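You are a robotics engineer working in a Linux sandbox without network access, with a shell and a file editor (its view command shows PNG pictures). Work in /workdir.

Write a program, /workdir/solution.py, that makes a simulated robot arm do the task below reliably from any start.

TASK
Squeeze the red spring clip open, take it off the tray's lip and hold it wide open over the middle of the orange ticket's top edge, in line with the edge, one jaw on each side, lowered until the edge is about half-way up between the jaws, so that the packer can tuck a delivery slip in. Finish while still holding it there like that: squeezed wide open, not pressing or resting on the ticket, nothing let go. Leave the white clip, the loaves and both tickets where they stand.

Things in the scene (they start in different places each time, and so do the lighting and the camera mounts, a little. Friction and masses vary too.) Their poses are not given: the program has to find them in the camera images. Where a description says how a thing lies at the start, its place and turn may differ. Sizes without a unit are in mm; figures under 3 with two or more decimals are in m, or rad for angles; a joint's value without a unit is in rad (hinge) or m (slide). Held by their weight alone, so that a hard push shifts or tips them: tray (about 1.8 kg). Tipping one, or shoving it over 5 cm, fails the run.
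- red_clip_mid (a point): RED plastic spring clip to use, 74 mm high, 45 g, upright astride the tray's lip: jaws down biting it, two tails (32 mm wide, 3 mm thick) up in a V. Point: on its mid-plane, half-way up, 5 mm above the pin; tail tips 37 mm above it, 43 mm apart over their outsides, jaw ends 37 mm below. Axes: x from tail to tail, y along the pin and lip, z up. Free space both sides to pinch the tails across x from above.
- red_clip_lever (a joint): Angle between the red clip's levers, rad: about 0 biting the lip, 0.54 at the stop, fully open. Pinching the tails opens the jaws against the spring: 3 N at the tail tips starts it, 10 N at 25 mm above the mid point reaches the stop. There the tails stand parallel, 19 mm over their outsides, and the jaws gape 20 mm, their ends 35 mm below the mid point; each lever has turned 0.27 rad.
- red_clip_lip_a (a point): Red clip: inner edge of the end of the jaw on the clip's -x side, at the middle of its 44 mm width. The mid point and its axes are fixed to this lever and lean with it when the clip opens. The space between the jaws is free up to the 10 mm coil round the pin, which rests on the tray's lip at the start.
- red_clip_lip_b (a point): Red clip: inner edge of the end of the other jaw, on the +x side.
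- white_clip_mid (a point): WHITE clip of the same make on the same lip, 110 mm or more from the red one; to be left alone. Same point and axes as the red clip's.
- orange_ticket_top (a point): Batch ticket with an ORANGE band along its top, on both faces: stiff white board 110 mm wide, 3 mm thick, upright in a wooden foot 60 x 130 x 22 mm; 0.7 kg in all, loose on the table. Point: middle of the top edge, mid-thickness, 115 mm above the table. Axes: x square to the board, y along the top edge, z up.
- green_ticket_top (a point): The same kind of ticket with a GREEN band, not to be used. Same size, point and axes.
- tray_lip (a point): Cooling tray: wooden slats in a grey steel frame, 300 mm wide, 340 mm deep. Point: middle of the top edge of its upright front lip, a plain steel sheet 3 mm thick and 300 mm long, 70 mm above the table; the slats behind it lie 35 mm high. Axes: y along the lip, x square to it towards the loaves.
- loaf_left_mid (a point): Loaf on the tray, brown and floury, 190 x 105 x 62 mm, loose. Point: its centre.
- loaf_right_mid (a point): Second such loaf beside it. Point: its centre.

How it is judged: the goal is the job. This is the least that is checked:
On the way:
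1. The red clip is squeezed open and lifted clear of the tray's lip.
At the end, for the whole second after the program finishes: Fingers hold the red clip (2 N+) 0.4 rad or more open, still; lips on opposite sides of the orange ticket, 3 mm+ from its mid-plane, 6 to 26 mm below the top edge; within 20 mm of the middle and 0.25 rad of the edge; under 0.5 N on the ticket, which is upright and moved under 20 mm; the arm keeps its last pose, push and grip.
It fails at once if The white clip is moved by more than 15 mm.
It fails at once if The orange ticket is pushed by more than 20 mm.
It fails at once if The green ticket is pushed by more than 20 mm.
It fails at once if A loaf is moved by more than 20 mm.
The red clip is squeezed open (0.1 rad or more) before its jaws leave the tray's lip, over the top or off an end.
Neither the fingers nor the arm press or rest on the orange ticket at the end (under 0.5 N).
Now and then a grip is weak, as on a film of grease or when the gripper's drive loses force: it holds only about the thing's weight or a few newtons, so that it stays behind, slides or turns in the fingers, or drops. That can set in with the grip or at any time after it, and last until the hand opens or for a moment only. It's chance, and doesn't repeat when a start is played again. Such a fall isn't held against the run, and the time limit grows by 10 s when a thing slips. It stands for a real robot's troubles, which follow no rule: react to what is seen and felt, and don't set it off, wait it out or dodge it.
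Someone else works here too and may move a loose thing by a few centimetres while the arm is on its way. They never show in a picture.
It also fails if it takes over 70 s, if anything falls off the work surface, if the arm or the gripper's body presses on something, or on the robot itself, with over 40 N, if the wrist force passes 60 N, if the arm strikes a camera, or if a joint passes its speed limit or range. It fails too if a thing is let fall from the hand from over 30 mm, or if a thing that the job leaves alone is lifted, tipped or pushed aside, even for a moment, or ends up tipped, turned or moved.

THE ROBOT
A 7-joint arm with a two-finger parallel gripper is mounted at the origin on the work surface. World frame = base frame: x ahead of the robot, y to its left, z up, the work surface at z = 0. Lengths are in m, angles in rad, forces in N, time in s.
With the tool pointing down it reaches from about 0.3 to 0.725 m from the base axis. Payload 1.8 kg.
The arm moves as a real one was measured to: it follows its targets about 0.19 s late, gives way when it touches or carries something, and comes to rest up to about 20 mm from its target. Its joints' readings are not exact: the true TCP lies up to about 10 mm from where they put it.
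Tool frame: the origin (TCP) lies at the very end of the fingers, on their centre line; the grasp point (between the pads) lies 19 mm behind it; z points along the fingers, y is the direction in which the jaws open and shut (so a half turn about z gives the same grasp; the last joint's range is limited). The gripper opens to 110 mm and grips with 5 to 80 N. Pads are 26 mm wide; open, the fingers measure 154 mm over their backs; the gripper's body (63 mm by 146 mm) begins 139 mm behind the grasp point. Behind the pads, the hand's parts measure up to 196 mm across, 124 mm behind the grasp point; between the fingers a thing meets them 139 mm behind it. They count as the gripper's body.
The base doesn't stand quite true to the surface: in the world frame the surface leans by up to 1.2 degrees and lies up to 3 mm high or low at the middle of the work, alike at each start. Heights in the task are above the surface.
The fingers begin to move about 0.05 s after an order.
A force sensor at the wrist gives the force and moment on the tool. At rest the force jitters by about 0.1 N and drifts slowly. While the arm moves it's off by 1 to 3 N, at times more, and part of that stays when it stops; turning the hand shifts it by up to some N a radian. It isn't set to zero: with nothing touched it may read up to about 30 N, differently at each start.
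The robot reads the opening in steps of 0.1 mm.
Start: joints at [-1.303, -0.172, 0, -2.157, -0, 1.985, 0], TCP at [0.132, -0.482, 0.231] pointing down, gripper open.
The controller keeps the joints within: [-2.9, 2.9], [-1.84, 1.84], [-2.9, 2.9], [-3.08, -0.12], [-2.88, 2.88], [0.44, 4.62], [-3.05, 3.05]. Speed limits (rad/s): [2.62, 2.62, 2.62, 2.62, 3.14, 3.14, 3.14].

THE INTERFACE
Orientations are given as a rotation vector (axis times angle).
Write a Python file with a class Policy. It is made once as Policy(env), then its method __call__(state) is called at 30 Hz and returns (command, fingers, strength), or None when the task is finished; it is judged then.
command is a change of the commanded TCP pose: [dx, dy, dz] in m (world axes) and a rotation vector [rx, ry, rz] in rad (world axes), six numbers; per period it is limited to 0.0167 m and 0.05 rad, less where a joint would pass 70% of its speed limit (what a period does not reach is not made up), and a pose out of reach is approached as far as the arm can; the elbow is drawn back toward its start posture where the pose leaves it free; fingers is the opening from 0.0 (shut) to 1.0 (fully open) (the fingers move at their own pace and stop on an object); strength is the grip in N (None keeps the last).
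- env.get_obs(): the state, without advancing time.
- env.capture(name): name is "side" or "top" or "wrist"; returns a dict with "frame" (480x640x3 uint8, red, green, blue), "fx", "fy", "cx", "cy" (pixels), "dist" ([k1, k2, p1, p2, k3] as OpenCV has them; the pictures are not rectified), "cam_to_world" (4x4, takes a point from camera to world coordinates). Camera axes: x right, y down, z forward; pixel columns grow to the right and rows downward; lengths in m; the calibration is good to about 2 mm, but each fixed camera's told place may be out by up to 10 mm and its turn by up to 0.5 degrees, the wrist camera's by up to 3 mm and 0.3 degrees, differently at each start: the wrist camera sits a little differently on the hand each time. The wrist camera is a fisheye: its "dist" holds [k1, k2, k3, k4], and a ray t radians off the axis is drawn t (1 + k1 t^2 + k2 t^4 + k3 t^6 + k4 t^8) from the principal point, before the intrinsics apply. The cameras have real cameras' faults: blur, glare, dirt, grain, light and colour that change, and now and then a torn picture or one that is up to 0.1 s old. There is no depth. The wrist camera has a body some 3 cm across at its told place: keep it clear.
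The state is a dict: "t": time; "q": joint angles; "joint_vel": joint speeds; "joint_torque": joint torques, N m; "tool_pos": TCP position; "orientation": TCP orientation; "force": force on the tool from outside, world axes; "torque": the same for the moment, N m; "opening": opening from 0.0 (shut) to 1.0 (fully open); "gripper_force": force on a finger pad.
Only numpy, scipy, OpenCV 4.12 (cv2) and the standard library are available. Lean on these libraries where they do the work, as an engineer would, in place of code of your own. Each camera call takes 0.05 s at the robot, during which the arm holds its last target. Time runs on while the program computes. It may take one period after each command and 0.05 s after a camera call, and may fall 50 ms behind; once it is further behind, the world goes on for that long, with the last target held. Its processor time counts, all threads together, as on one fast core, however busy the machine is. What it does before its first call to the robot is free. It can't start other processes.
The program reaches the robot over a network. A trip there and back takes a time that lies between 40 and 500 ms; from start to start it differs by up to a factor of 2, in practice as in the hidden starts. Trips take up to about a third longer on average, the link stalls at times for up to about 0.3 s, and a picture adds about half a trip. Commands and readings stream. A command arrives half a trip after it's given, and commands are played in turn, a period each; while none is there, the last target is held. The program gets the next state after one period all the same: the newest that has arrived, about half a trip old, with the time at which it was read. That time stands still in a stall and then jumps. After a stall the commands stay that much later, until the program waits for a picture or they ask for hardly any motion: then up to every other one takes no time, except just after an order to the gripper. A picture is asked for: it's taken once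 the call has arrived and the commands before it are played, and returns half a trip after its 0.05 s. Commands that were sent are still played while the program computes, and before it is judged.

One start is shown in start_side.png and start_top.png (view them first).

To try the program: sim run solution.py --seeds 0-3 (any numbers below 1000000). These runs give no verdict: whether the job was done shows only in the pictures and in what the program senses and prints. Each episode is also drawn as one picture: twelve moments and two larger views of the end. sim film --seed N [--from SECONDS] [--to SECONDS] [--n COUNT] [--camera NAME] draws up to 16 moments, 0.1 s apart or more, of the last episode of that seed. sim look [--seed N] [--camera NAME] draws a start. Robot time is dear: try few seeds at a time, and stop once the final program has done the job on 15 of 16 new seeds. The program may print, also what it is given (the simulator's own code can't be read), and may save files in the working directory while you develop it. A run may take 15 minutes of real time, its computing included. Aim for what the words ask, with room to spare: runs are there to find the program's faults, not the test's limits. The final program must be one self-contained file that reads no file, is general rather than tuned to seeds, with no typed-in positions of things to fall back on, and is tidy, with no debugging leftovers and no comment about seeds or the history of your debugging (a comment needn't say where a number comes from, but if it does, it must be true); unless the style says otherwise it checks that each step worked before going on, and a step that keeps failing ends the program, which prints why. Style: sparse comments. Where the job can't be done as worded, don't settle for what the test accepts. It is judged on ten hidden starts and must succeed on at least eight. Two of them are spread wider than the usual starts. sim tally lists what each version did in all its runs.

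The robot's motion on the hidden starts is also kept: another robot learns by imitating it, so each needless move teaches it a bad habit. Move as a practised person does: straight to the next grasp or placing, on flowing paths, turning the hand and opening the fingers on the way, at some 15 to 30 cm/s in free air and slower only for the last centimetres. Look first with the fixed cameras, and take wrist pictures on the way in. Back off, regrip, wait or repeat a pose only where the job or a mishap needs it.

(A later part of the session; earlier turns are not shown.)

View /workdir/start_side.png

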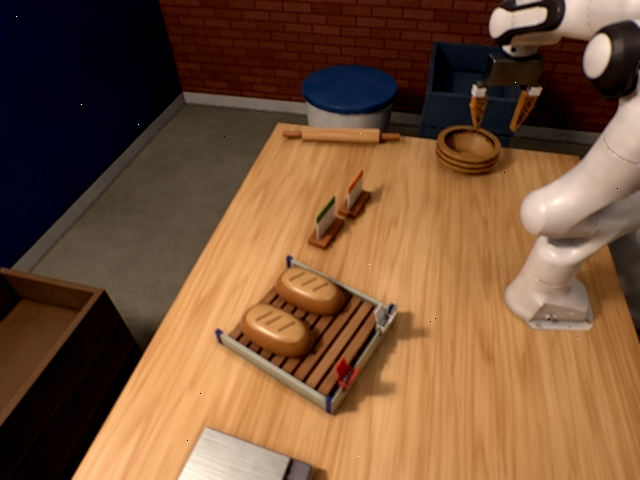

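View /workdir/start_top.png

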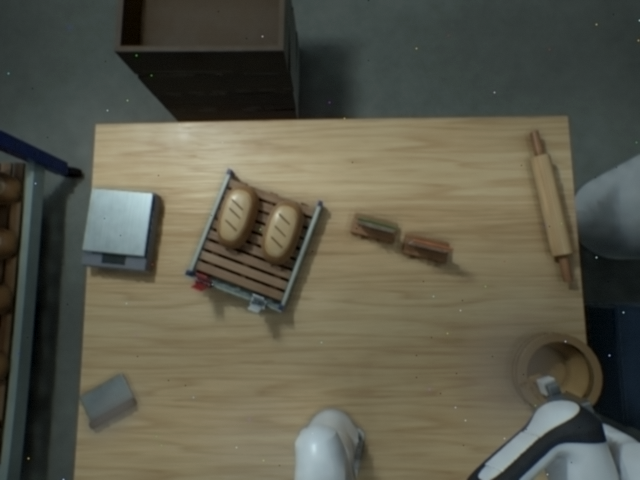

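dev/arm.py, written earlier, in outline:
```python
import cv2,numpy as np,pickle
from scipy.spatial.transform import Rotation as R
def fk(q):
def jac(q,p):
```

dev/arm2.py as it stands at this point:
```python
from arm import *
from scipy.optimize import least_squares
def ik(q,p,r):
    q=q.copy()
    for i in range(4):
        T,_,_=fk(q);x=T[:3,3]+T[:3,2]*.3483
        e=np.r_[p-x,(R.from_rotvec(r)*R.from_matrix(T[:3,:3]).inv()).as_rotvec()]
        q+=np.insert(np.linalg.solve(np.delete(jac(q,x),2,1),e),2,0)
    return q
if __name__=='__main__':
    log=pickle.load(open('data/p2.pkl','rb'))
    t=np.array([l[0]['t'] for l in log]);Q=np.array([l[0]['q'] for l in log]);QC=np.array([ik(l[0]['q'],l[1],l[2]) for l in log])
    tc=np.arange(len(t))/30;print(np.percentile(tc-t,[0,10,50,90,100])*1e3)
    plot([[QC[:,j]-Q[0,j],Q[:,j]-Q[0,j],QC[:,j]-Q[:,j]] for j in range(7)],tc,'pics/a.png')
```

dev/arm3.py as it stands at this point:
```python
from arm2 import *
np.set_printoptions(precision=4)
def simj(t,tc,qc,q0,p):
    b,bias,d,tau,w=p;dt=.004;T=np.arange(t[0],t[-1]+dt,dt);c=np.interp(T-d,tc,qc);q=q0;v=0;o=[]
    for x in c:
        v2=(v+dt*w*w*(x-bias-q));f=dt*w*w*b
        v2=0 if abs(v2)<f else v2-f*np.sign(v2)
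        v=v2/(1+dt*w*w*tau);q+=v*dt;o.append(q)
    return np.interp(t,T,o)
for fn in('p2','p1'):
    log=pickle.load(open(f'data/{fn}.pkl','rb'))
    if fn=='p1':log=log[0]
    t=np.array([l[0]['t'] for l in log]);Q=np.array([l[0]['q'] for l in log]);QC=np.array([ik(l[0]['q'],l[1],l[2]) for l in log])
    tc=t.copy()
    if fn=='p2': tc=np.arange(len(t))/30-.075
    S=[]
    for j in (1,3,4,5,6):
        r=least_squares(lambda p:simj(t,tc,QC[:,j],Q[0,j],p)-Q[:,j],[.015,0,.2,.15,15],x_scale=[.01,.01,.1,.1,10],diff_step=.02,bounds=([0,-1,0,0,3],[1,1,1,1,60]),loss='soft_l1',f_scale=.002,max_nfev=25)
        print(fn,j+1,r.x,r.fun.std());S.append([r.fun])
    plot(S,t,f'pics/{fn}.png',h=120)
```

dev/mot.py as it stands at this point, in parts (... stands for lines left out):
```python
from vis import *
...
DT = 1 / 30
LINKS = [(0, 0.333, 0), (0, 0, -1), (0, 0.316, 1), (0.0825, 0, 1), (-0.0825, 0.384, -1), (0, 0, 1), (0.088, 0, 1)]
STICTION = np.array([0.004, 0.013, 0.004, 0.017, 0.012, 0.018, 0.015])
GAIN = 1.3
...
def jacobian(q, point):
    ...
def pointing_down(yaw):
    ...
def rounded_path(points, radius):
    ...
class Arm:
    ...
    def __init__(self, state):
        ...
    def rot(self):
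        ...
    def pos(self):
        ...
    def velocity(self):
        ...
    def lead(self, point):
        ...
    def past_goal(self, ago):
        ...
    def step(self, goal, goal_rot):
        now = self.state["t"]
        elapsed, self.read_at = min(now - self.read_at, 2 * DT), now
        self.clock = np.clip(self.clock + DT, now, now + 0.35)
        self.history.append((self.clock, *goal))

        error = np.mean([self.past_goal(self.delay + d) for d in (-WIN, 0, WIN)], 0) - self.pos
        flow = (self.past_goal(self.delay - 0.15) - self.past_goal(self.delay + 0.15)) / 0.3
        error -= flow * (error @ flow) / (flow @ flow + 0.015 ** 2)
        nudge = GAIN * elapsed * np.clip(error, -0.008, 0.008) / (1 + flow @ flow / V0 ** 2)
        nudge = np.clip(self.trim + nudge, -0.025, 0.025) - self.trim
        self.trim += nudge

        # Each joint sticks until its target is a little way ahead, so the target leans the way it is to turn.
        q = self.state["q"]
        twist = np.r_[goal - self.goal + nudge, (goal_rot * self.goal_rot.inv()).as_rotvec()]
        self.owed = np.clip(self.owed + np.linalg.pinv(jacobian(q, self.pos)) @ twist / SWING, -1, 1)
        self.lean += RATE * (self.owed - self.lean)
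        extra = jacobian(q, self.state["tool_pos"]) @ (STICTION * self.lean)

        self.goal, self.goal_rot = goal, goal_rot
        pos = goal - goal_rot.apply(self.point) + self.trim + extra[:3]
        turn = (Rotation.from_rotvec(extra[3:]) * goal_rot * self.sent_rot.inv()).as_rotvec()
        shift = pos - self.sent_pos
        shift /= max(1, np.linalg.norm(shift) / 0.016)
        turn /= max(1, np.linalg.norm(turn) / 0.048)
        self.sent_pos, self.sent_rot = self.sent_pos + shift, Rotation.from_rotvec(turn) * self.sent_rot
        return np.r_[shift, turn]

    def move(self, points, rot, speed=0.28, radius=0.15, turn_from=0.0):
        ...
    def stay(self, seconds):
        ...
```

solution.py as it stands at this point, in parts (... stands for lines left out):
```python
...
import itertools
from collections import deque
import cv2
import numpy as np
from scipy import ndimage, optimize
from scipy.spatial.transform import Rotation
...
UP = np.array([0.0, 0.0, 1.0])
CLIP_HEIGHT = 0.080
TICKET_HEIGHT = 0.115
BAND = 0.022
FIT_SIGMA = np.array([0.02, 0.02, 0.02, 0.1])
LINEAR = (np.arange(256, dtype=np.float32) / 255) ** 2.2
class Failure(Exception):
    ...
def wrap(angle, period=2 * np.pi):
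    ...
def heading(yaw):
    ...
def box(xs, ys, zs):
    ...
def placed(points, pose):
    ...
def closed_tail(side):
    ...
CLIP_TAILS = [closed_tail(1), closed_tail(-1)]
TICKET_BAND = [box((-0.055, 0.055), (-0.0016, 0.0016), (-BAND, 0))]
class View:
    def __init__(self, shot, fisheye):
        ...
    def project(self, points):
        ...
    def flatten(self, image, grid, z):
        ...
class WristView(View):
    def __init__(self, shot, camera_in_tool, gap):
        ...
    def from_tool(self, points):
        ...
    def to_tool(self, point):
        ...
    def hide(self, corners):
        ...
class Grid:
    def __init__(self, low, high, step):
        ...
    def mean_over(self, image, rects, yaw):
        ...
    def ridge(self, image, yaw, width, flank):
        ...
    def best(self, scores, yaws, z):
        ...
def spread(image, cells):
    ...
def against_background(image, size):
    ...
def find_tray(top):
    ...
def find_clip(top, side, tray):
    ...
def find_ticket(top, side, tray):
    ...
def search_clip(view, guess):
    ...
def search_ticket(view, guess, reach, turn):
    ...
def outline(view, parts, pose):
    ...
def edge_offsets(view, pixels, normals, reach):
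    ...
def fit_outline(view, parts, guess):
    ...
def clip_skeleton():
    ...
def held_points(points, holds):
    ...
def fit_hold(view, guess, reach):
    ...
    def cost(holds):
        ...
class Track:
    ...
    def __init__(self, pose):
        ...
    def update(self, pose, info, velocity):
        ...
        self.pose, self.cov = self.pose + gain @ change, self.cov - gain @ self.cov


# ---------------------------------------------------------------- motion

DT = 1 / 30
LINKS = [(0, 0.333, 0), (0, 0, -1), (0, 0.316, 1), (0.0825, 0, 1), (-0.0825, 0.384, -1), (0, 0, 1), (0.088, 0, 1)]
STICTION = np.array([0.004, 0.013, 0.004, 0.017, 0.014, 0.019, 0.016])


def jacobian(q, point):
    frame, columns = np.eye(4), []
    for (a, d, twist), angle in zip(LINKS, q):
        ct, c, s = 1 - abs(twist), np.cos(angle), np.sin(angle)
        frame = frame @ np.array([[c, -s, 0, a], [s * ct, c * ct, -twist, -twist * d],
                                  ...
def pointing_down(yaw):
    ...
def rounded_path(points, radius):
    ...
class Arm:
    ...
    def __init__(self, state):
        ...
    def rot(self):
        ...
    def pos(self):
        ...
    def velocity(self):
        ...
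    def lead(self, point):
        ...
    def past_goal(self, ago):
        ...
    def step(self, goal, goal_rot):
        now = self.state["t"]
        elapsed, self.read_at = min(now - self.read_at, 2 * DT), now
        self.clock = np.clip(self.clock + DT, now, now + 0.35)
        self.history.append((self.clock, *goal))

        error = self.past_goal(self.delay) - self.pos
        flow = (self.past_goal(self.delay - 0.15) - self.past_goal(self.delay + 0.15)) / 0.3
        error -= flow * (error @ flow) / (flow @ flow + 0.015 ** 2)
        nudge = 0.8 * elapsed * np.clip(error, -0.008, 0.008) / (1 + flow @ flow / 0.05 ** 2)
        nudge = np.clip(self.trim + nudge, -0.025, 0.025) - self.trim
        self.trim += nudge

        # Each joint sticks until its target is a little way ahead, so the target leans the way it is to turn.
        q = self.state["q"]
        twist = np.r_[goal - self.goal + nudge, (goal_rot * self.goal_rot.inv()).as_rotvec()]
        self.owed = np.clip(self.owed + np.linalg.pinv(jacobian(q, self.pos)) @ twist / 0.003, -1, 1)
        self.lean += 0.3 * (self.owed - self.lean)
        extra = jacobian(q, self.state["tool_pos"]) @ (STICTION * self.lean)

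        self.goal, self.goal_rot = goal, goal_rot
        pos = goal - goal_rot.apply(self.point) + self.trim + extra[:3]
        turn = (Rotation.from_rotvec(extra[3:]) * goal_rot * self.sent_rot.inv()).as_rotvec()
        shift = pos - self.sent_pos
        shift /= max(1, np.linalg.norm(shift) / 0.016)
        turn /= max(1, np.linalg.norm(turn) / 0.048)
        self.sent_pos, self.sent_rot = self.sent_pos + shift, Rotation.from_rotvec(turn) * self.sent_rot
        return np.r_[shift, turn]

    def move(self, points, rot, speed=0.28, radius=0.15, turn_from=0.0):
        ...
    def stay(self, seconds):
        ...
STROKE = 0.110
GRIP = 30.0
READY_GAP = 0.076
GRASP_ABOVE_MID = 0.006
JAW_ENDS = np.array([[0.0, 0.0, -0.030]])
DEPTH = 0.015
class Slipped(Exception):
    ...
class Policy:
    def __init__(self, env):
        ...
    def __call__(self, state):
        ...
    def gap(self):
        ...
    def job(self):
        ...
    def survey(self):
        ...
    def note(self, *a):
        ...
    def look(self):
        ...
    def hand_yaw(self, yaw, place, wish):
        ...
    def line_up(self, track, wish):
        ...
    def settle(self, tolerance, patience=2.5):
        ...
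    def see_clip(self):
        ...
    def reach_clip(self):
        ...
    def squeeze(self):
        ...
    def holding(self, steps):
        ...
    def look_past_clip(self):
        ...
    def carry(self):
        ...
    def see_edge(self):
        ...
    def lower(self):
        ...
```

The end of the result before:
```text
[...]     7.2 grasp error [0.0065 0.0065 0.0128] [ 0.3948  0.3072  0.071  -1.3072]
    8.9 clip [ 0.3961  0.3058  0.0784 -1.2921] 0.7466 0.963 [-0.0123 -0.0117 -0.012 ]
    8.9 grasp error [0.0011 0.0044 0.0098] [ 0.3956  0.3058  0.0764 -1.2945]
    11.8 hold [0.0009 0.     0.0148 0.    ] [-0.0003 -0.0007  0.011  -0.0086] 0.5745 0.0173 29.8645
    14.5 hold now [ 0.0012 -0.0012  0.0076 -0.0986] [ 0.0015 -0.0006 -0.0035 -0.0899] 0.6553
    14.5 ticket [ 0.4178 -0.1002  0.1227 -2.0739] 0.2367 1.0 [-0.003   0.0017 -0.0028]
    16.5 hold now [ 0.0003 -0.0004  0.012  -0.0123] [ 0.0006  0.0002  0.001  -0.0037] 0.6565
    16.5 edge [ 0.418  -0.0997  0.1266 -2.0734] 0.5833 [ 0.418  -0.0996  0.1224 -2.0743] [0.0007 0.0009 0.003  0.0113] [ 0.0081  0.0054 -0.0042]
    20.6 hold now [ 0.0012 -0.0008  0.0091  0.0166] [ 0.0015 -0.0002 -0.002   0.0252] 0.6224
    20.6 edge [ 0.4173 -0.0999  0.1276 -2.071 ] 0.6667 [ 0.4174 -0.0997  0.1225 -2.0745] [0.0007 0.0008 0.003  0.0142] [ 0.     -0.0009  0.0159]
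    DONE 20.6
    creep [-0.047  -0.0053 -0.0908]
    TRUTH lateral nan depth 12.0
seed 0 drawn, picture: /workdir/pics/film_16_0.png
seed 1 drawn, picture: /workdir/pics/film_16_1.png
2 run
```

```bash
cd /workdir; cat > dev/pl.py <<'E'
import sys,pickle;sys.path.insert(0,'/workdir')
from arm import *
rec,log=pickle.load(open(sys.argv[1],'rb'))
t=np.array([l[0]['t'] for l in log]);G=np.array([l[1] for l in log]);P=np.array([l[2] for l in log]);Tr=np.array([l[3] for l in log]);F=np.array([l[0]['force'] for l in log]);F-=F[0]
V=np.linalg.norm(np.gradient(P,axis=0),axis=1)*30
c=lambda x:np.clip(x,-.03,.03)
S=[[c(G[:,k]-P[:,k]),Tr[:,k]] for k in range(3)]+[[G[:,2]-.13,P[:,2]-.13],[np.minimum(V,.4)],[F[:,0],F[:,1],F[:,2]],[np.array([l[0]['opening']*110 for l in log]),np.array([l[0]['gripper_force'] for l in log])]]
plot(S,t,'pics/a.png');print(t[-1])
E
python3 dev/pl.py data/r_1799221614_202487.pkl
```

View /workdir/pics/a.png

```text
27.6333
```

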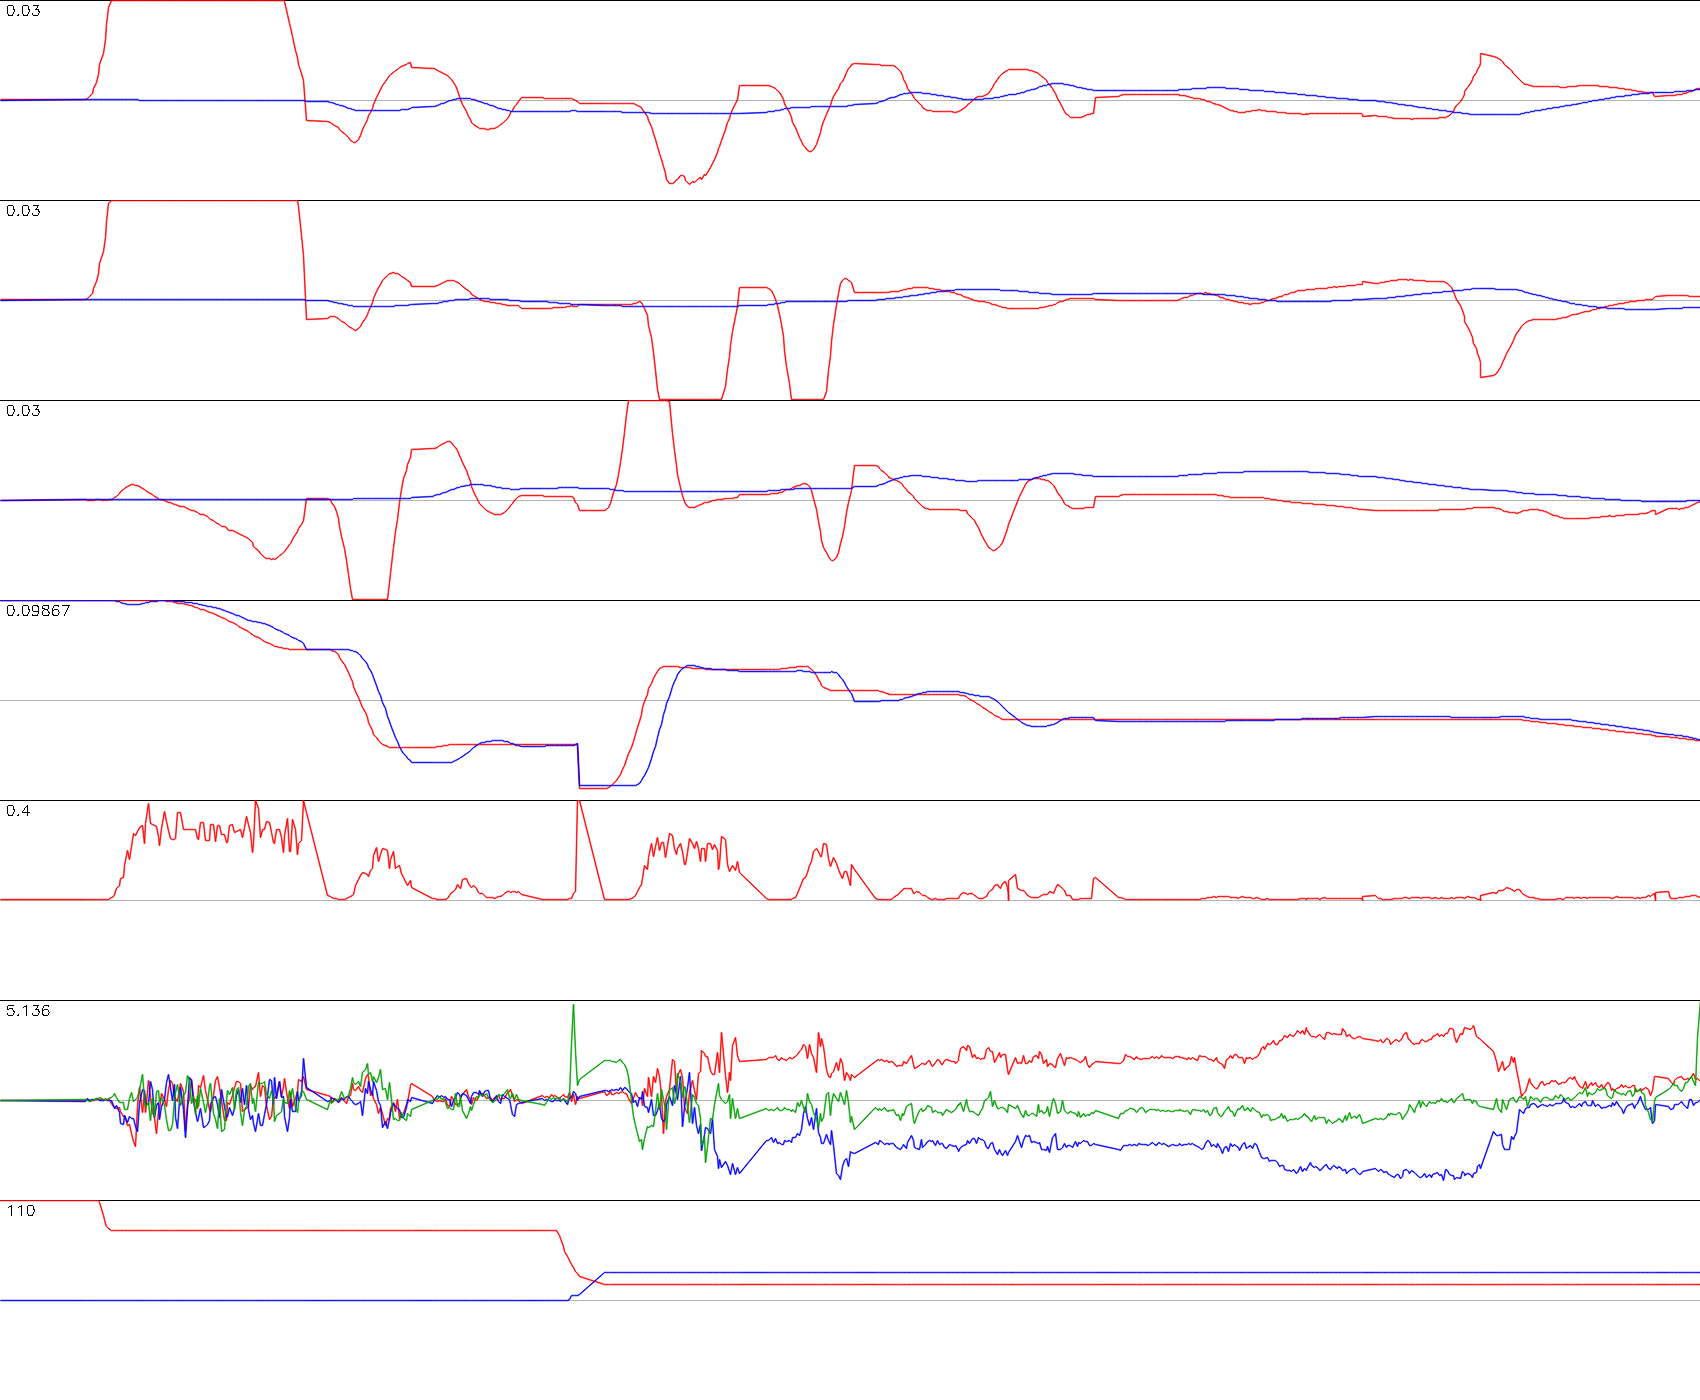

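```bash
cd /workdir; cat > dev/arm4.py <<'E'
from arm2 import *
np.set_printoptions(precision=2)
log=pickle.load(open('data/p2.pkl','rb'))[:385]
t=np.array([l[0]['t'] for l in log]);Q=np.array([l[0]['q'] for l in log]);V=np.array([l[0]['joint_vel'] for l in log]);TAU=np.array([l[0]['joint_torque'] for l in log]);QC=np.array([ik(l[0]['q'],l[1],l[2]) for l in log])
tc=np.arange(len(t))/30-.075;J=[1,3,5]
for d in (.15,.2,.25,.3,.35,.4):
    E=np.stack([np.interp(t-d,tc,QC[:,j]) for j in J],1)-Q[:,J]
    X=np.c_[E,V[:,J],Q[:,J]-Q[0,J],np.ones(len(t))];B,res,*_=np.linalg.lstsq(X,TAU[:,J],rcond=None);print(d,np.sqrt(res/len(t)));print(B.T)
Jm=jac(Q[0],log[0][0]['tool_pos'])[:,J];print(Jm[:3].T@Jm[:3]*750,Jm[3:].T@Jm[3:]*15)
plot([[TAU[:,j]-TAU[0,j],V[:,j]*10] for j in J],t,'pics/a.png',h=300)
E
python3 dev/arm4.py
```

View /workdir/pics/a.png

```text
0.15 [0.17 0.23 0.05]
[[-7086.15  7130.45  7191.85   -18.62    10.66    -6.43 -7215.58  7183.07  7191.79   -28.68]
 [ 4951.86 -4920.51 -4998.14     8.34   -15.09     5.11  4996.46 -4995.16 -5004.16    25.64]
 [ -488.75   498.46   506.71     2.82    -3.57    -6.29  -458.1    459.12   459.66     2.65]]
0.2 [0.12 0.16 0.04]
[[-5952.14  6000.56  6064.69   -19.51    10.87    -2.43 -6100.26  6066.15  6073.55   -28.57]
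 [ 3224.93 -3188.19 -3277.38     9.8    -17.95     1.52  3288.65 -3287.5  -3295.44    25.55]
 [ -308.07   318.85   327.02     2.73    -3.7     -5.69  -280.07   280.78   281.12     2.67]]
0.25 [0.08 0.1  0.03]
[[-4788.17  4840.31  4906.63   -18.93    10.25     1.29 -4954.34  4918.45  4924.51   -28.46]
 [ 2471.39 -2430.55 -2529.31    10.29   -18.57    -2.39  2555.6  -2554.72 -2561.32    25.46]
 [  -45.53    57.26    65.38     2.84    -3.87    -5.16   -20.05    20.42    20.56     2.69]]
0.3 [0.08 0.08 0.03]
[[-3658.54  3713.01  3781.43   -16.76     9.09     4.62 -3840.87  3803.08  3807.85   -28.35]
 [ 2921.81 -2879.15 -2984.84    10.01   -16.91    -6.23  3026.55 -3026.04 -3031.25    25.38]
 [  298.55  -286.19  -278.04     3.22    -4.03    -4.7    321.84  -321.85  -321.89     2.7 ]]
0.35 [0.12 0.13 0.04]
[[-2954.14  3008.78  3079.12   -12.64     7.19     7.32 -3149.44  3109.8   3113.37   -28.26]
 [ 4967.49 -4925.43 -5034.61     8.51   -12.8     -9.34  5090.38 -5090.22 -5094.16    25.31]
 [  635.53  -623.11  -614.81     3.93    -4.23    -4.33   657.22  -657.6   -657.8      2.72]]
0.4 [0.17 0.2  0.04]
[[-2947.42  3000.39  3072.29    -6.85     4.43     9.21 -3152.05  3110.77  3113.29   -28.19]
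 [ 8558.04 -8518.66 -8627.84     5.8     -6.79   -11.37  8694.71 -8694.79 -8697.69    25.27]
 [  945.21  -933.19  -924.67     4.91    -4.49    -4.08   965.84  -966.55  -966.9      2.73]]
[[ 195.42 -210.02  -59.66]
 [-210.02  304.62  142.86]
 [ -59.66  142.86   96.79]] [[ 15. -15. -15.]
 [-15.  15.  15.]
 [-15.  15.  15.]]
```

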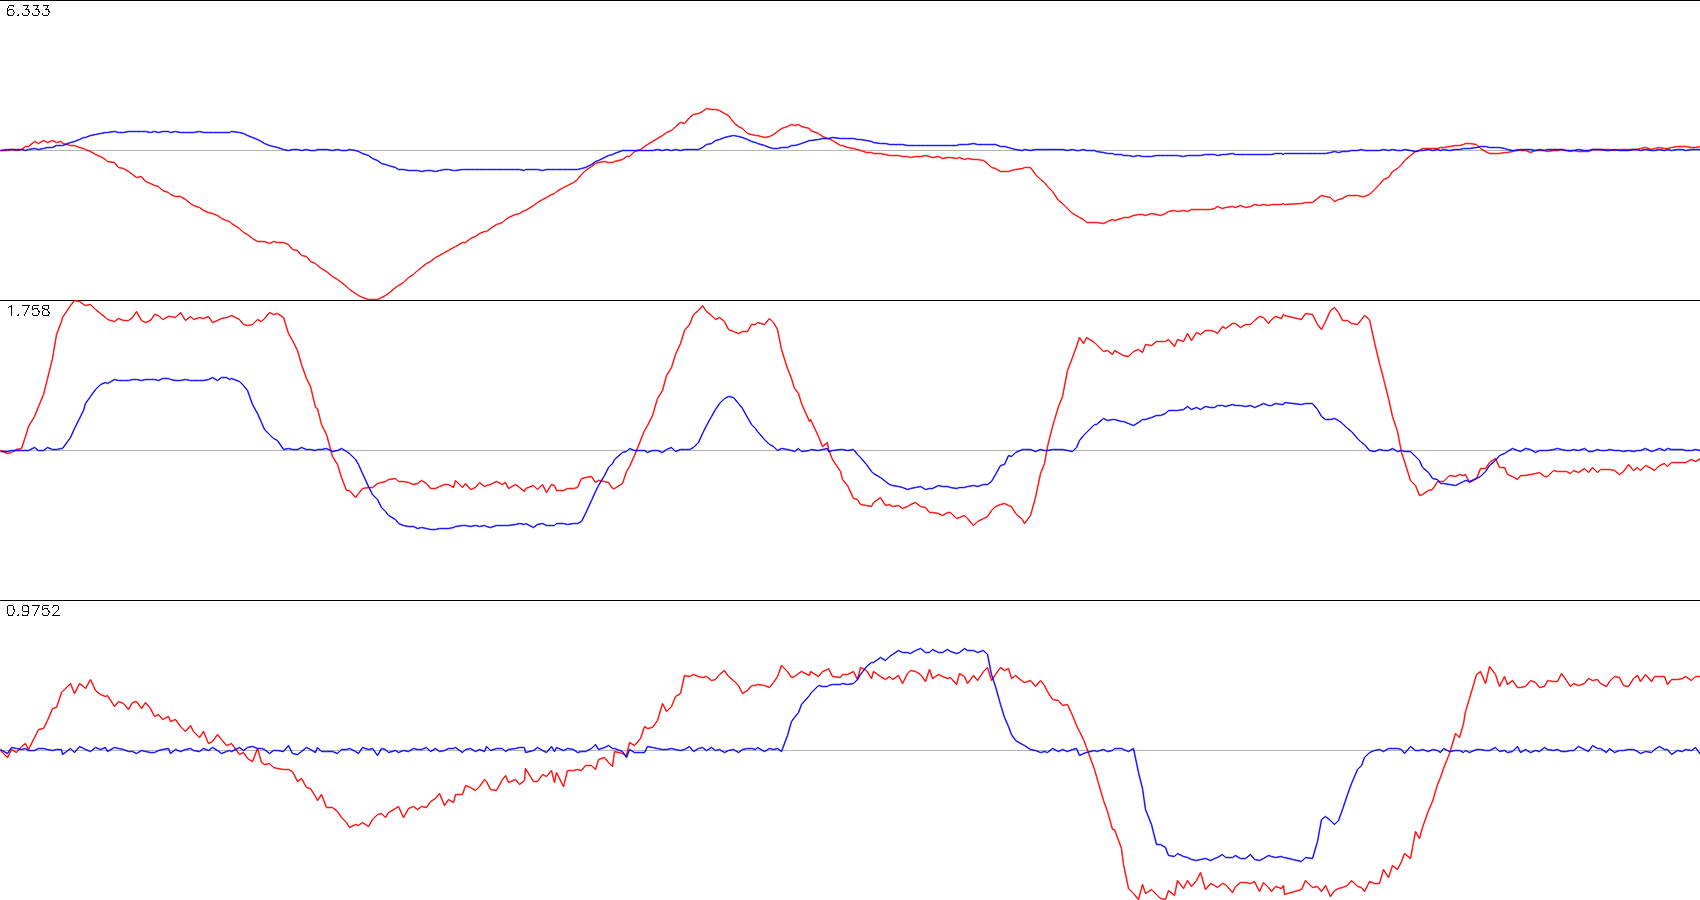

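```bash
cd /workdir; cat > dev/arm5.py <<'E'
from arm2 import *
np.set_printoptions(precision=2)
log=pickle.load(open('data/p2.pkl','rb'))[:385]
t=np.array([l[0]['t'] for l in log]);Q=np.array([l[0]['q'] for l in log]);V=np.array([l[0]['joint_vel'] for l in log]);TAU=np.array([l[0]['joint_torque'] for l in log]);QC=np.array([ik(l[0]['q'],l[1],l[2]) for l in log])
tc=np.arange(len(t))/30-.075;J=[1,3,5];n=len(t)
Js=np.array([jac(l[0]['q'],l[0]['tool_pos'])[:,J] for l in log])
for name,off in(('tcp',0),('flange',.2413),('mid',.12)):
  Js=np.array([jac(l[0]['q'],l[0]['tool_pos']+[0,0,off])[:,J] for l in log])
  A=np.einsum('nki,nkj->nij',Js[:,:3],Js[:,:3]);B=np.einsum('nki,nkj->nij',Js[:,3:],Js[:,3:])
  a2=Q[:,1];a4=Q[:,1]-Q[:,3];a6=a4-Q[:,5]
  for d in (.22,.26,.28,.3,.34):
    E=np.stack([np.interp(t-d,tc,QC[:,j]) for j in J],1)-Q[:,J];v=V[:,J];I=np.eye(3);m=lambda M,x:np.einsum('nij,nj->ni',M,x)
    cols=[E*I[k] for k in range(3)]+[m(A,E),m(B,E)]+[-v*I[k] for k in range(3)]+[-m(A,v),-m(B,v)]+[np.outer(a2,[1,0,0]),np.outer(a4,[1,-1,0]),np.outer(a4**2,[1,-1,0]),np.outer(a6,[1,-1,-1])]+[np.ones((n,3))*I[k] for k in range(3)]
    X=np.stack([c.ravel() for c in cols],1);b,res,*_=np.linalg.lstsq(X,TAU[:,J].ravel(),rcond=None);print(name,d,np.sqrt(res/n/3),b[:10])
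    if name=='flange' and d==.28:
        N=(X[:,:10]@b[:10]).reshape(n,3);plot([[N[:,k],v[:,k]*10] for k in range(3)],t,'pics/a.png',h=250)
E
python3 dev/arm5.py
```

View /workdir/pics/a.png

```text
tcp 0.22 [0.2] [    52.25     21.52     38.      168.91 -10247.59      8.49      6.05      8.4      20.9      -9.83]
tcp 0.26 [0.19] [    55.06     25.66     37.81    159.88 -10545.13      8.11      7.45      7.15      7.63     -6.6 ]
tcp 0.28 [0.19] [    56.12     26.83     37.54    154.95 -10882.79      7.67      7.59      6.41      1.14     -4.99]
tcp 0.3 [0.2] [    56.78     27.21     37.17    149.91 -11344.66      7.01      7.32      5.63     -5.07     -3.42]
tcp 0.34 [0.22] [    57.22     26.31     36.31    139.83 -12673.17      5.16      5.99      3.95    -16.44     -0.53]
flange 0.22 [0.09] [   26.41    20.93    29.13   383.11 -2220.24     4.62     4.65     5.05    71.27    -3.6 ]
flange 0.26 [0.06] [   28.85    24.29    25.81   388.51 -1604.98     5.92     5.76     3.07    48.22     0.11]
flange 0.28 [0.05] [   29.76    25.22    24.03   391.35 -1435.73     6.35     5.86     2.13    36.48     1.92]
flange 0.3 [0.06] [   30.32    25.5     22.25   393.6  -1413.97     6.56     5.62     1.26    24.61     3.66]
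flange 0.34 [0.09] [   30.51    24.58    18.91   398.8  -1721.07     6.41     4.46    -0.22     1.36     6.74]
mid 0.22 [0.15] [   43.88    18.34    33.6    265.14 -7177.21     7.75     4.58     6.83    41.76    -6.77]
mid 0.26 [0.13] [   46.97    22.52    32.25   257.74 -7364.48     8.06     6.21     5.38    22.69    -3.44]
mid 0.28 [0.13] [   48.22    23.81    31.45   253.54 -7650.98     7.97     6.51     4.62    13.23    -1.8 ]
mid 0.3 [0.14] [   49.09    24.38    30.61   248.99 -8081.02     7.64     6.43     3.85     4.      -0.23]
mid 0.34 [0.16] [   49.92    23.91    28.98   240.   -9352.78     6.42     5.46     2.36   -13.22     2.59]
```

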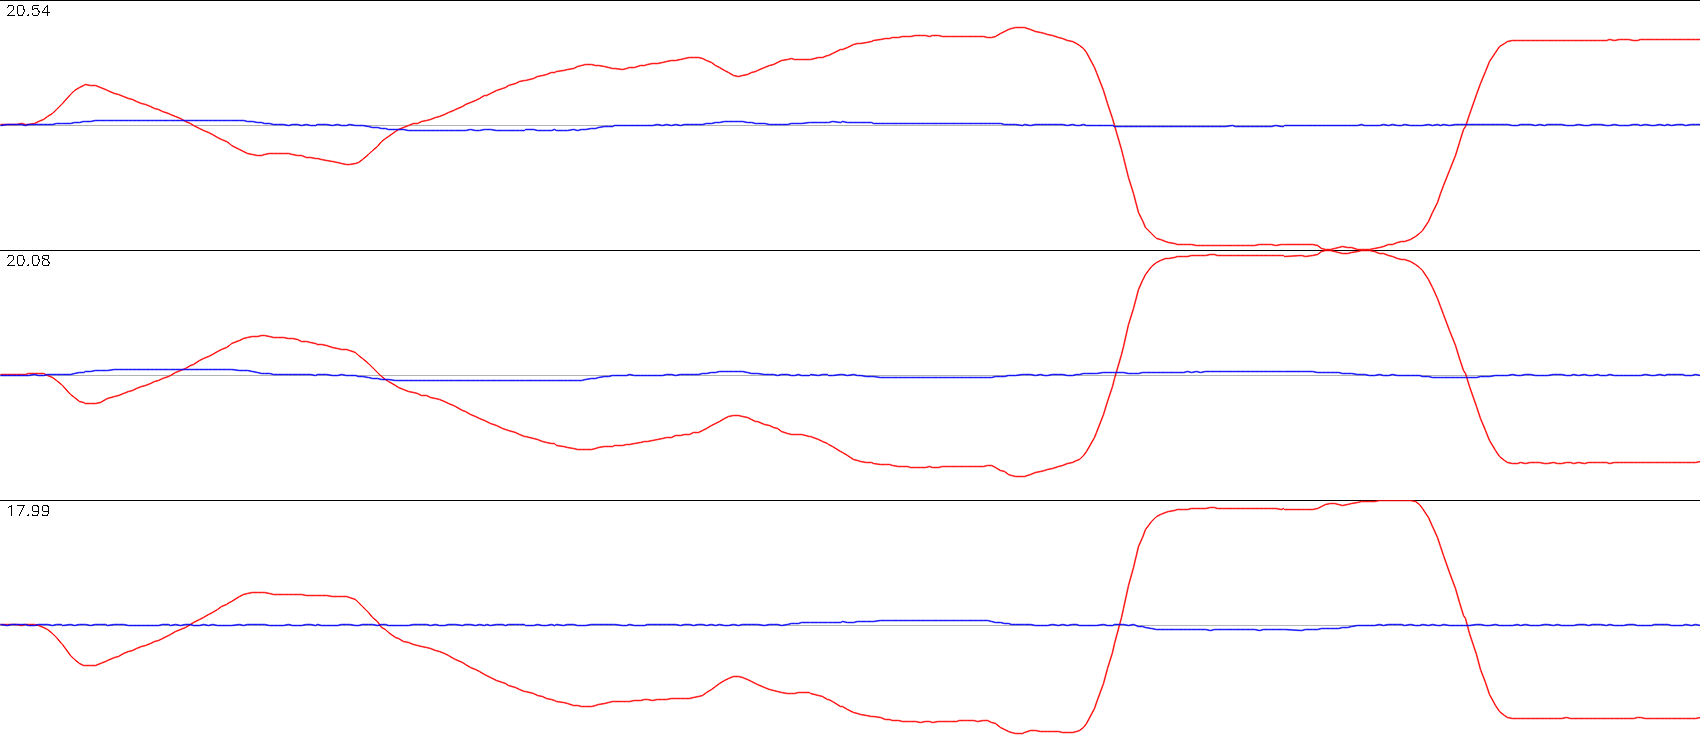

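```bash
cd /workdir; cat > dev/plant.py <<'E'
import numpy as np,pickle
from arm import fk,plot
from scipy.spatial.transform import Rotation as R
KQ=np.array([40,30,50,25,35,25,10.]);DQ=np.array([4,6,5,5,3,2,1.]);KX=np.array([400]*3+[15]*3);DX=np.array([37]*3+[2]*3)
Q0=np.array([-1.303,-.172,0,-2.157,0,1.985,0])
def J_(o,z,p): return np.vstack([np.cross(z,p-o).T,z.T])
def pose(q):
    T,o,z=fk(q);return T[:3,3]+T[:3,2]*.3483,R.from_matrix(T[:3,:3])
def ikstep(q,p,r,ns=.01):
    for k in(1,0):
        T,o,z=fk(q);x=T[:3,3]+T[:3,2]*.3483;J=J_(o,z,x);Ji=np.linalg.pinv(J)
        q=q+Ji@np.r_[p-x,(r*R.from_matrix(T[:3,:3]).inv()).as_rotvec()]+k*ns*(np.eye(7)-Ji@J)@(Q0-q)
    return q
class Plant:
    def __init__(s,q,F,bias,arm=.2,visc=0): s.q=q.copy();s.v=np.zeros(7);s.F=F;s.b=bias;s.arm=arm;s.visc=visc
    def step(s,qc,T_=1/30,n=4):
        T,o,z=fk(s.q);fl=T[:3,3]+T[:3,2]*.107;J=J_(o,z,fl);K=np.diag(KQ)+J.T*KX@J;D=np.diag(DQ+s.visc)+J.T*DX@J
        M=np.eye(7)*s.arm
        for m,p,k in((3.5,.2*o[1]+.8*o[2],3),(3.5,.7*o[3]+.3*o[4],4),(1.5,.3*o[3]+.7*o[4],5),(1.8,o[5],6),(.8,o[6],7),(1.3,fl+T[:3,2]*.05,7)):
            Jp=J_(o,z,p)[:3].copy();Jp[:,k:]=0;M+=m*Jp.T@Jp
        dt=T_/n;A=M+dt*D
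        for i in range(n):
            r=M@s.v+dt*(K@(qc-s.q)+s.b);v=s.v.copy()
            for it in range(5):
                for j in range(7):
                    x=r[j]-A[j]@v+A[j,j]*v[j];v[j]=np.sign(x)*max(abs(x)-dt*s.F[j],0)/A[j,j]
            s.v=v;s.q=s.q+v*dt
def replay(a):
    (t,tc,Q,C,QC),x=a;F,b,d,arm=x[:7],x[7:14],x[14],x[15]
    P=Plant(Q[0],F,b,abs(arm));T=np.arange(t[0],t[-1]+.04,1/30);o=[]
    qc=np.stack([np.interp(T+1/60-d,tc,c) for c in QC.T],1)
    for c in qc: o.append(P.q);P.step(c,n=2)
    o=np.array(o);return np.stack([np.interp(t,T,c) for c in o.T],1)-Q
def load(fn):
    log=pickle.load(open(f'data/{fn}.pkl','rb'))
    if fn=='p1':log=log[0]
    t=np.array([l[0]['t'] for l in log]);Q=np.array([l[0]['q'] for l in log]);tc=t.copy()
    for i in range(1,len(t)): tc[i]=max(tc[i-1]+1/30,t[i]+.075) if t[i]-t[i-1]>.25 and fn=='p1' else tc[i-1]+1/30
    tc-=.075
    q=Q[0].copy();QC=[]
    for i,l in enumerate(log):
        q=ikstep(q,l[1],R.from_rotvec(l[2]));QC.append(q)
    return t,tc,Q,None,np.array(QC)
if __name__=='__main__':
    from multiprocessing import Pool
    np.set_printoptions(precision=2,suppress=True,linewidth=200)
    with Pool(4) as P:
      for fn in('p2','p1'):
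        D=load(fn);x=np.r_[.6,1.1,.6,1.05,.8,.68,.4,0,-.2,0,0,0,0,0,.28,.2];h=np.r_[[.05]*14,.02,.03]
        for it in range(5):
            r=P.map(replay,[(D,x)]+[(D,x+e) for e in np.diag(h)]);r0=r[0].ravel();Jm=np.stack([(a.ravel()-r0) for a in r[1:]],1);w=1/(1+(r0/.004)**2)
            x=x-h*np.linalg.solve(Jm.T*w@Jm+1e-4*np.eye(16),Jm.T*w@r0)
        print(fn,x,r[0].std(0)*1e3);plot([[c] for c in r[0].T],D[0],f'pics/{fn}.png',h=100)
E
export OMP_NUM_THREADS=1 OPENBLAS_NUM_THREADS=1; time python3 dev/plant.py
```

```text
p2 [ 0.61  1.04  0.68  0.92  0.88  0.72  0.58  0.33  0.42 -0.32 -0.12  0.11  0.34  0.03  0.33  0.15] [5.68 1.11 5.56 1.15 1.62 0.94 3.02]
p1 [ 0.55  1.23  0.62  1.15  0.96  0.61  0.5   0.15  0.04 -0.13  0.27 -0.03  0.36 -0.02  0.29  0.1 ] [242.73  50.67 226.46   3.28 153.29   3.32 110.12]

real	0m13.701s
user	0m44.509s
sys	0m0.121s
```

```bash
cd /workdir; python3 - <<'E'
s=open('solution.py').read()
s=s.replace('''STICTION = np.array([0.004, 0.013, 0.004, 0.017, 0.014, 0.019, 0.016])
''','''FLANGE = np.array([0, 0, -0.2413])
JOINT_SPRING = np.diag([40, 30, 50, 25, 35, 25, 10])
FLANGE_SPRING = np.diag([400, 400, 400, 15, 15, 15])
FRICTION = np.array([0.6, 1.1, 0.65, 1.05, 0.9, 0.68, 0.5])
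FF,GAIN,SWING,V0,RATE=.7,.8,.003,.05,.3
''')
s=s.replace('''        extra = jacobian(q, self.state["tool_pos"]) @ (STICTION * self.lean)
''','''        flange = jacobian(q, self.state["tool_pos"] + self.rot.apply(FLANGE))
        stiffness = JOINT_SPRING + flange.T @ FLANGE_SPRING @ flange
        extra = jacobian(q, self.state["tool_pos"]) @ np.linalg.solve(stiffness, FF * FRICTION * self.lean)
''').replace("0.8 * elapsed","GAIN * elapsed").replace("twist / 0.003","twist / SWING").replace("flow @ flow / 0.05 ** 2","flow @ flow / V0 ** 2").replace("self.lean += 0.3","self.lean += RATE")
open('solution.py','w').write(s)
E
cat > dev/lsim.py <<'E'
import sys;sys.path.insert(0,'/workdir')
import solution as M,numpy as np
from plant import *
from multiprocessing import Pool
def run(a):
    seed,cfg=a;rg=np.random.default_rng(seed)
    for k,v in cfg.items():setattr(M,k,v)
    F=np.array([.6,1.1,.65,1.05,.9,.68,.5])*rg.uniform(.8,1.2,7);bias=rg.normal(0,.15,7)*[.5,2,.5,1.5,.5,1,.2];nd=rg.integers(7,12)
    tk=np.array([rg.uniform(.42,.6),rg.uniform(-.35,0),.115]);yaw=rg.uniform(-2.8,0);u=M.heading(yaw);n=np.cross(M.UP,u)
    p0=tk+[0,.3,.1];q=Q0.copy();q[0]=0;q[6]=1.5
    for i in range(20):q=ikstep(q,p0,M.pointing_down(-1.5),.3)
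    qc=q.copy();t=0;buf=[qc]*nd;P=Plant(q,F,bias,.13)
    def st():
        x,r=pose(P.q);return dict(t=t,q=P.q.copy(),joint_vel=P.v.copy(),tool_pos=x,orientation=r.as_rotvec())
    A=M.Arm(st());A.lead(np.array([0,0,.043]));cp,cr=pose(q);rec=[];out=[]
    def prog():
        rot=M.pointing_down(yaw)
        yield from A.move([tk-u*.09+n*.03+M.UP*.04],rot);yield from A.stay(.15)
        for i in range(9):yield None
        if cfg.get('clip'):
            tk[:]+=-u*.09+n*.03-M.UP*.055+np.r_[rg.normal(0,.01,2),0]
            yield from A.move([tk+M.UP*.05,tk],rot,.15);yield from A.stay(.25)
            for i in range(9):yield None
            out.extend(rot.inv().apply(A.pos-tk));return
        yield from A.move([tk+M.UP*.04,tk+M.UP*.014],rot,.18,.04);yield from A.stay(.25)
        for i in range(9):yield None
        out.append((A.pos-tk)@n);out.append((A.pos-tk)[2]-.014);tk[:]+=n*rg.normal(0,.0015);k=len(rec)
        yield from A.move([tk+M.UP*.006,tk-M.UP*.015],rot,.04,.01);yield from A.stay(.7)
        for i in range(15):yield None
        r=np.array(rec[k:])-tk;out.append(np.abs(r[r[:,2]<0]@n).max(initial=0));out.append(r[-1]@n);out.append(r[-1,2]+.015);out.append(np.linalg.norm((A.rot*rot.inv()).as_rotvec()))
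    for c in prog():
        if c is not None: cp=cp+c[:3];cr=R.from_rotvec(c[3:])*cr
        qc=ikstep(qc,cp,cr);buf.append(qc);P.step(buf.pop(0),n=2)
        t+=1/30;A.state=st();rec.append(A.pos)
    return out
if __name__=='__main__':
    with Pool(4) as P:
        for cfg in eval(sys.argv[1]):
            o=np.array(P.map(run,[(s,cfg) for s in range(32)]))*1e3;c=np.array(P.map(run,[(s,dict(cfg,clip=1)) for s in range(20)]))*1e3
            print(cfg,'\n  rms',np.sqrt((o**2).mean(0)).round(1),'max',abs(o).max(0).round(1),'clip',c.mean(0).round(1),np.sqrt((c**2).mean(0)).round(1))
E
export OMP_NUM_THREADS=1 OPENBLAS_NUM_THREADS=1; time python3 dev/lsim.py "[dict(FF=f,GAIN=g,V0=v,SWING=s) for f,g,v,s in [(0,.8,.05,.003),(0,1.5,.05,.003),(0,1.5,.15,.003),(.4,.8,.05,.003),(.6,.8,.05,.003),(.8,.8,.05,.003),(.6,1.2,.1,.003),(.6,1.2,.1,.01),(.8,.8,.1,.01)]]"
```

```text
{'FF': 0, 'GAIN': 0.8, 'V0': 0.05, 'SWING': 0.003} 
  rms [ 2.1  2.1  2.5  1.8  3.2 20.4] max [ 5.8  4.4  4.5  3.5  4.6 31.6] clip [-1.9  0.8 -1.5] [3.2 3.2 1.9]
{'FF': 0, 'GAIN': 1.5, 'V0': 0.05, 'SWING': 0.003} 
  rms [ 2.8  2.4  2.3  1.3  1.6 21.2] max [ 8.7  5.1  4.6  3.6  3.1 34. ] clip [-1.1 -0.  -1.2] [3.2 3.7 1.8]
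{'FF': 0, 'GAIN': 1.5, 'V0': 0.15, 'SWING': 0.003} 
  rms [ 3.6  2.3  2.8  1.4  1.3 21.6] max [ 9.   5.1  5.8  4.5  2.6 34.4] clip [-0.6 -0.2 -0.8] [2.9 3.7 1.5]
{'FF': 0.4, 'GAIN': 0.8, 'V0': 0.05, 'SWING': 0.003} 
  rms [ 1.9  2.6  1.9  1.2  2.1 14. ] max [ 4.3  6.3  3.3  2.5  3.3 21.2] clip [-1.1  0.2  0.5] [2.3 2.5 1.3]
{'FF': 0.6, 'GAIN': 0.8, 'V0': 0.05, 'SWING': 0.003} 
  rms [ 2.1  2.8  1.5  0.9  1.5 10.7] max [ 3.9  6.9  2.7  2.   2.6 18.2] clip [-0.8 -0.1  1.5] [2.  2.2 1.9]
{'FF': 0.8, 'GAIN': 0.8, 'V0': 0.05, 'SWING': 0.003} 
  rms [2.3 3.1 1.3 0.7 0.9 8.1] max [ 4.3  7.4  2.5  1.6  2.  16.1] clip [-0.5 -0.5  2.5] [1.9 2.2 2.8]
{'FF': 0.6, 'GAIN': 1.2, 'V0': 0.1, 'SWING': 0.003} 
  rms [ 2.8  3.1  1.4  0.7  1.5 10.7] max [ 5.9  7.6  3.   2.1  2.7 18.4] clip [-0.7 -0.3  1.5] [2.  2.7 2. ]
{'FF': 0.6, 'GAIN': 1.2, 'V0': 0.1, 'SWING': 0.01} 
  rms [ 3.1  3.1  1.5  0.6  1.4 12.3] max [ 7.6  7.4  3.   1.7  2.7 22.7] clip [-0.4 -0.6  1.6] [2.1 2.9 2.1]
{'FF': 0.8, 'GAIN': 0.8, 'V0': 0.1, 'SWING': 0.01} 
  rms [ 2.8  3.1  1.5  0.7  0.7 11.2] max [ 7.1  7.2  3.1  1.3  1.9 23.4] clip [-0.2 -0.8  2.6] [1.9 2.2 2.8]

real	0m23.760s
user	1m27.443s
sys	0m0.133s
```

```bash
cd /workdir; sed -i 's/^FF,GAIN,SWING,V0,RATE=.*/FF,GAIN,SWING,V0,RATE=.65,.8,.003,.05,.3/' solution.py
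cat > dev/show.py <<'E'
import sys,pickle;sys.path.insert(0,'/workdir')
import solution as S,numpy as np,cv2
from scipy.spatial.transform import Rotation as R
np.set_printoptions(precision=4,suppress=True,linewidth=200)
def views(fn):
    rec,log=pickle.load(open(fn,'rb'));cit=None;out=[]
    for r in rec:
        if r[0]=='shot' and r[1]=='wrist':
            if cit is None:
                T=np.eye(4);T[:3,:3]=R.from_rotvec(r[3]['orientation']).as_matrix();T[:3,3]=r[3]['tool_pos'];cit=np.linalg.inv(T)@r[2]['cam_to_world']
                cit=np.array([[-0.0008,-0.9775,-0.2108,0.0698],[1,-0.0006,-0.0009,-0.0093],[0.0008,-0.2108,0.9775,-0.221],[0,0,0,1]])
            v=S.WristView(r[2],cit,r[3]['opening']*.11);v.frame=r[2]['frame'];v.st=r[3]
        elif r[0] in('clip','ticket','edge','hold','hold now'): out.append((r[0],v,r[1:]))
    return out
def draw(v,parts,p,half=55,k=5.5,pts=None):
    o=np.round(v.project(p[None,:3])[0]).astype(int)-half
    im=cv2.resize(cv2.getRectSubPix(v.frame[...,::-1].copy(),(2*half+1,2*half+1),tuple(map(float,o+half))),None,fx=k,fy=k,interpolation=cv2.INTER_CUBIC)
    f=lambda u:((u-o+.5)*k-.5)
    for part in parts:
        for u in f(v.project(S.placed(part,p))): cv2.circle(im,tuple(u.astype(int).tolist()),1,(0,255,0),-1)
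    if parts:
        P,n=S.outline(v,parts,p);px=v.project(S.placed(P,p));off,ok=S.edge_offsets(v,px,n,2)
        for u,a in zip(f(px+n*off[:,None]),ok): cv2.circle(im,tuple(u.astype(int).tolist()),1,(255,0,0) if a else (0,0,0),-1)
    return im
def sheet(ims,n,fn='pics/a.png'):
    while len(ims)%n:ims.append(ims[0]*0)
    cv2.imwrite(fn,np.vstack([np.hstack(ims[i:i+n]) for i in range(0,len(ims),n)]))
if __name__=='__main__':
    ims=[]
    for fn in sys.argv[2:]:
        for k,v,a in views(fn):
            if k in sys.argv[1].split(','): ims.append(draw(v,S.CLIP_TAILS if k=='clip' else S.TICKET_BAND,a[0]))
    sheet(ims,3)
E
python3 dev/show.py ticket,edge data/r_*
```

View /workdir/pics/a.png

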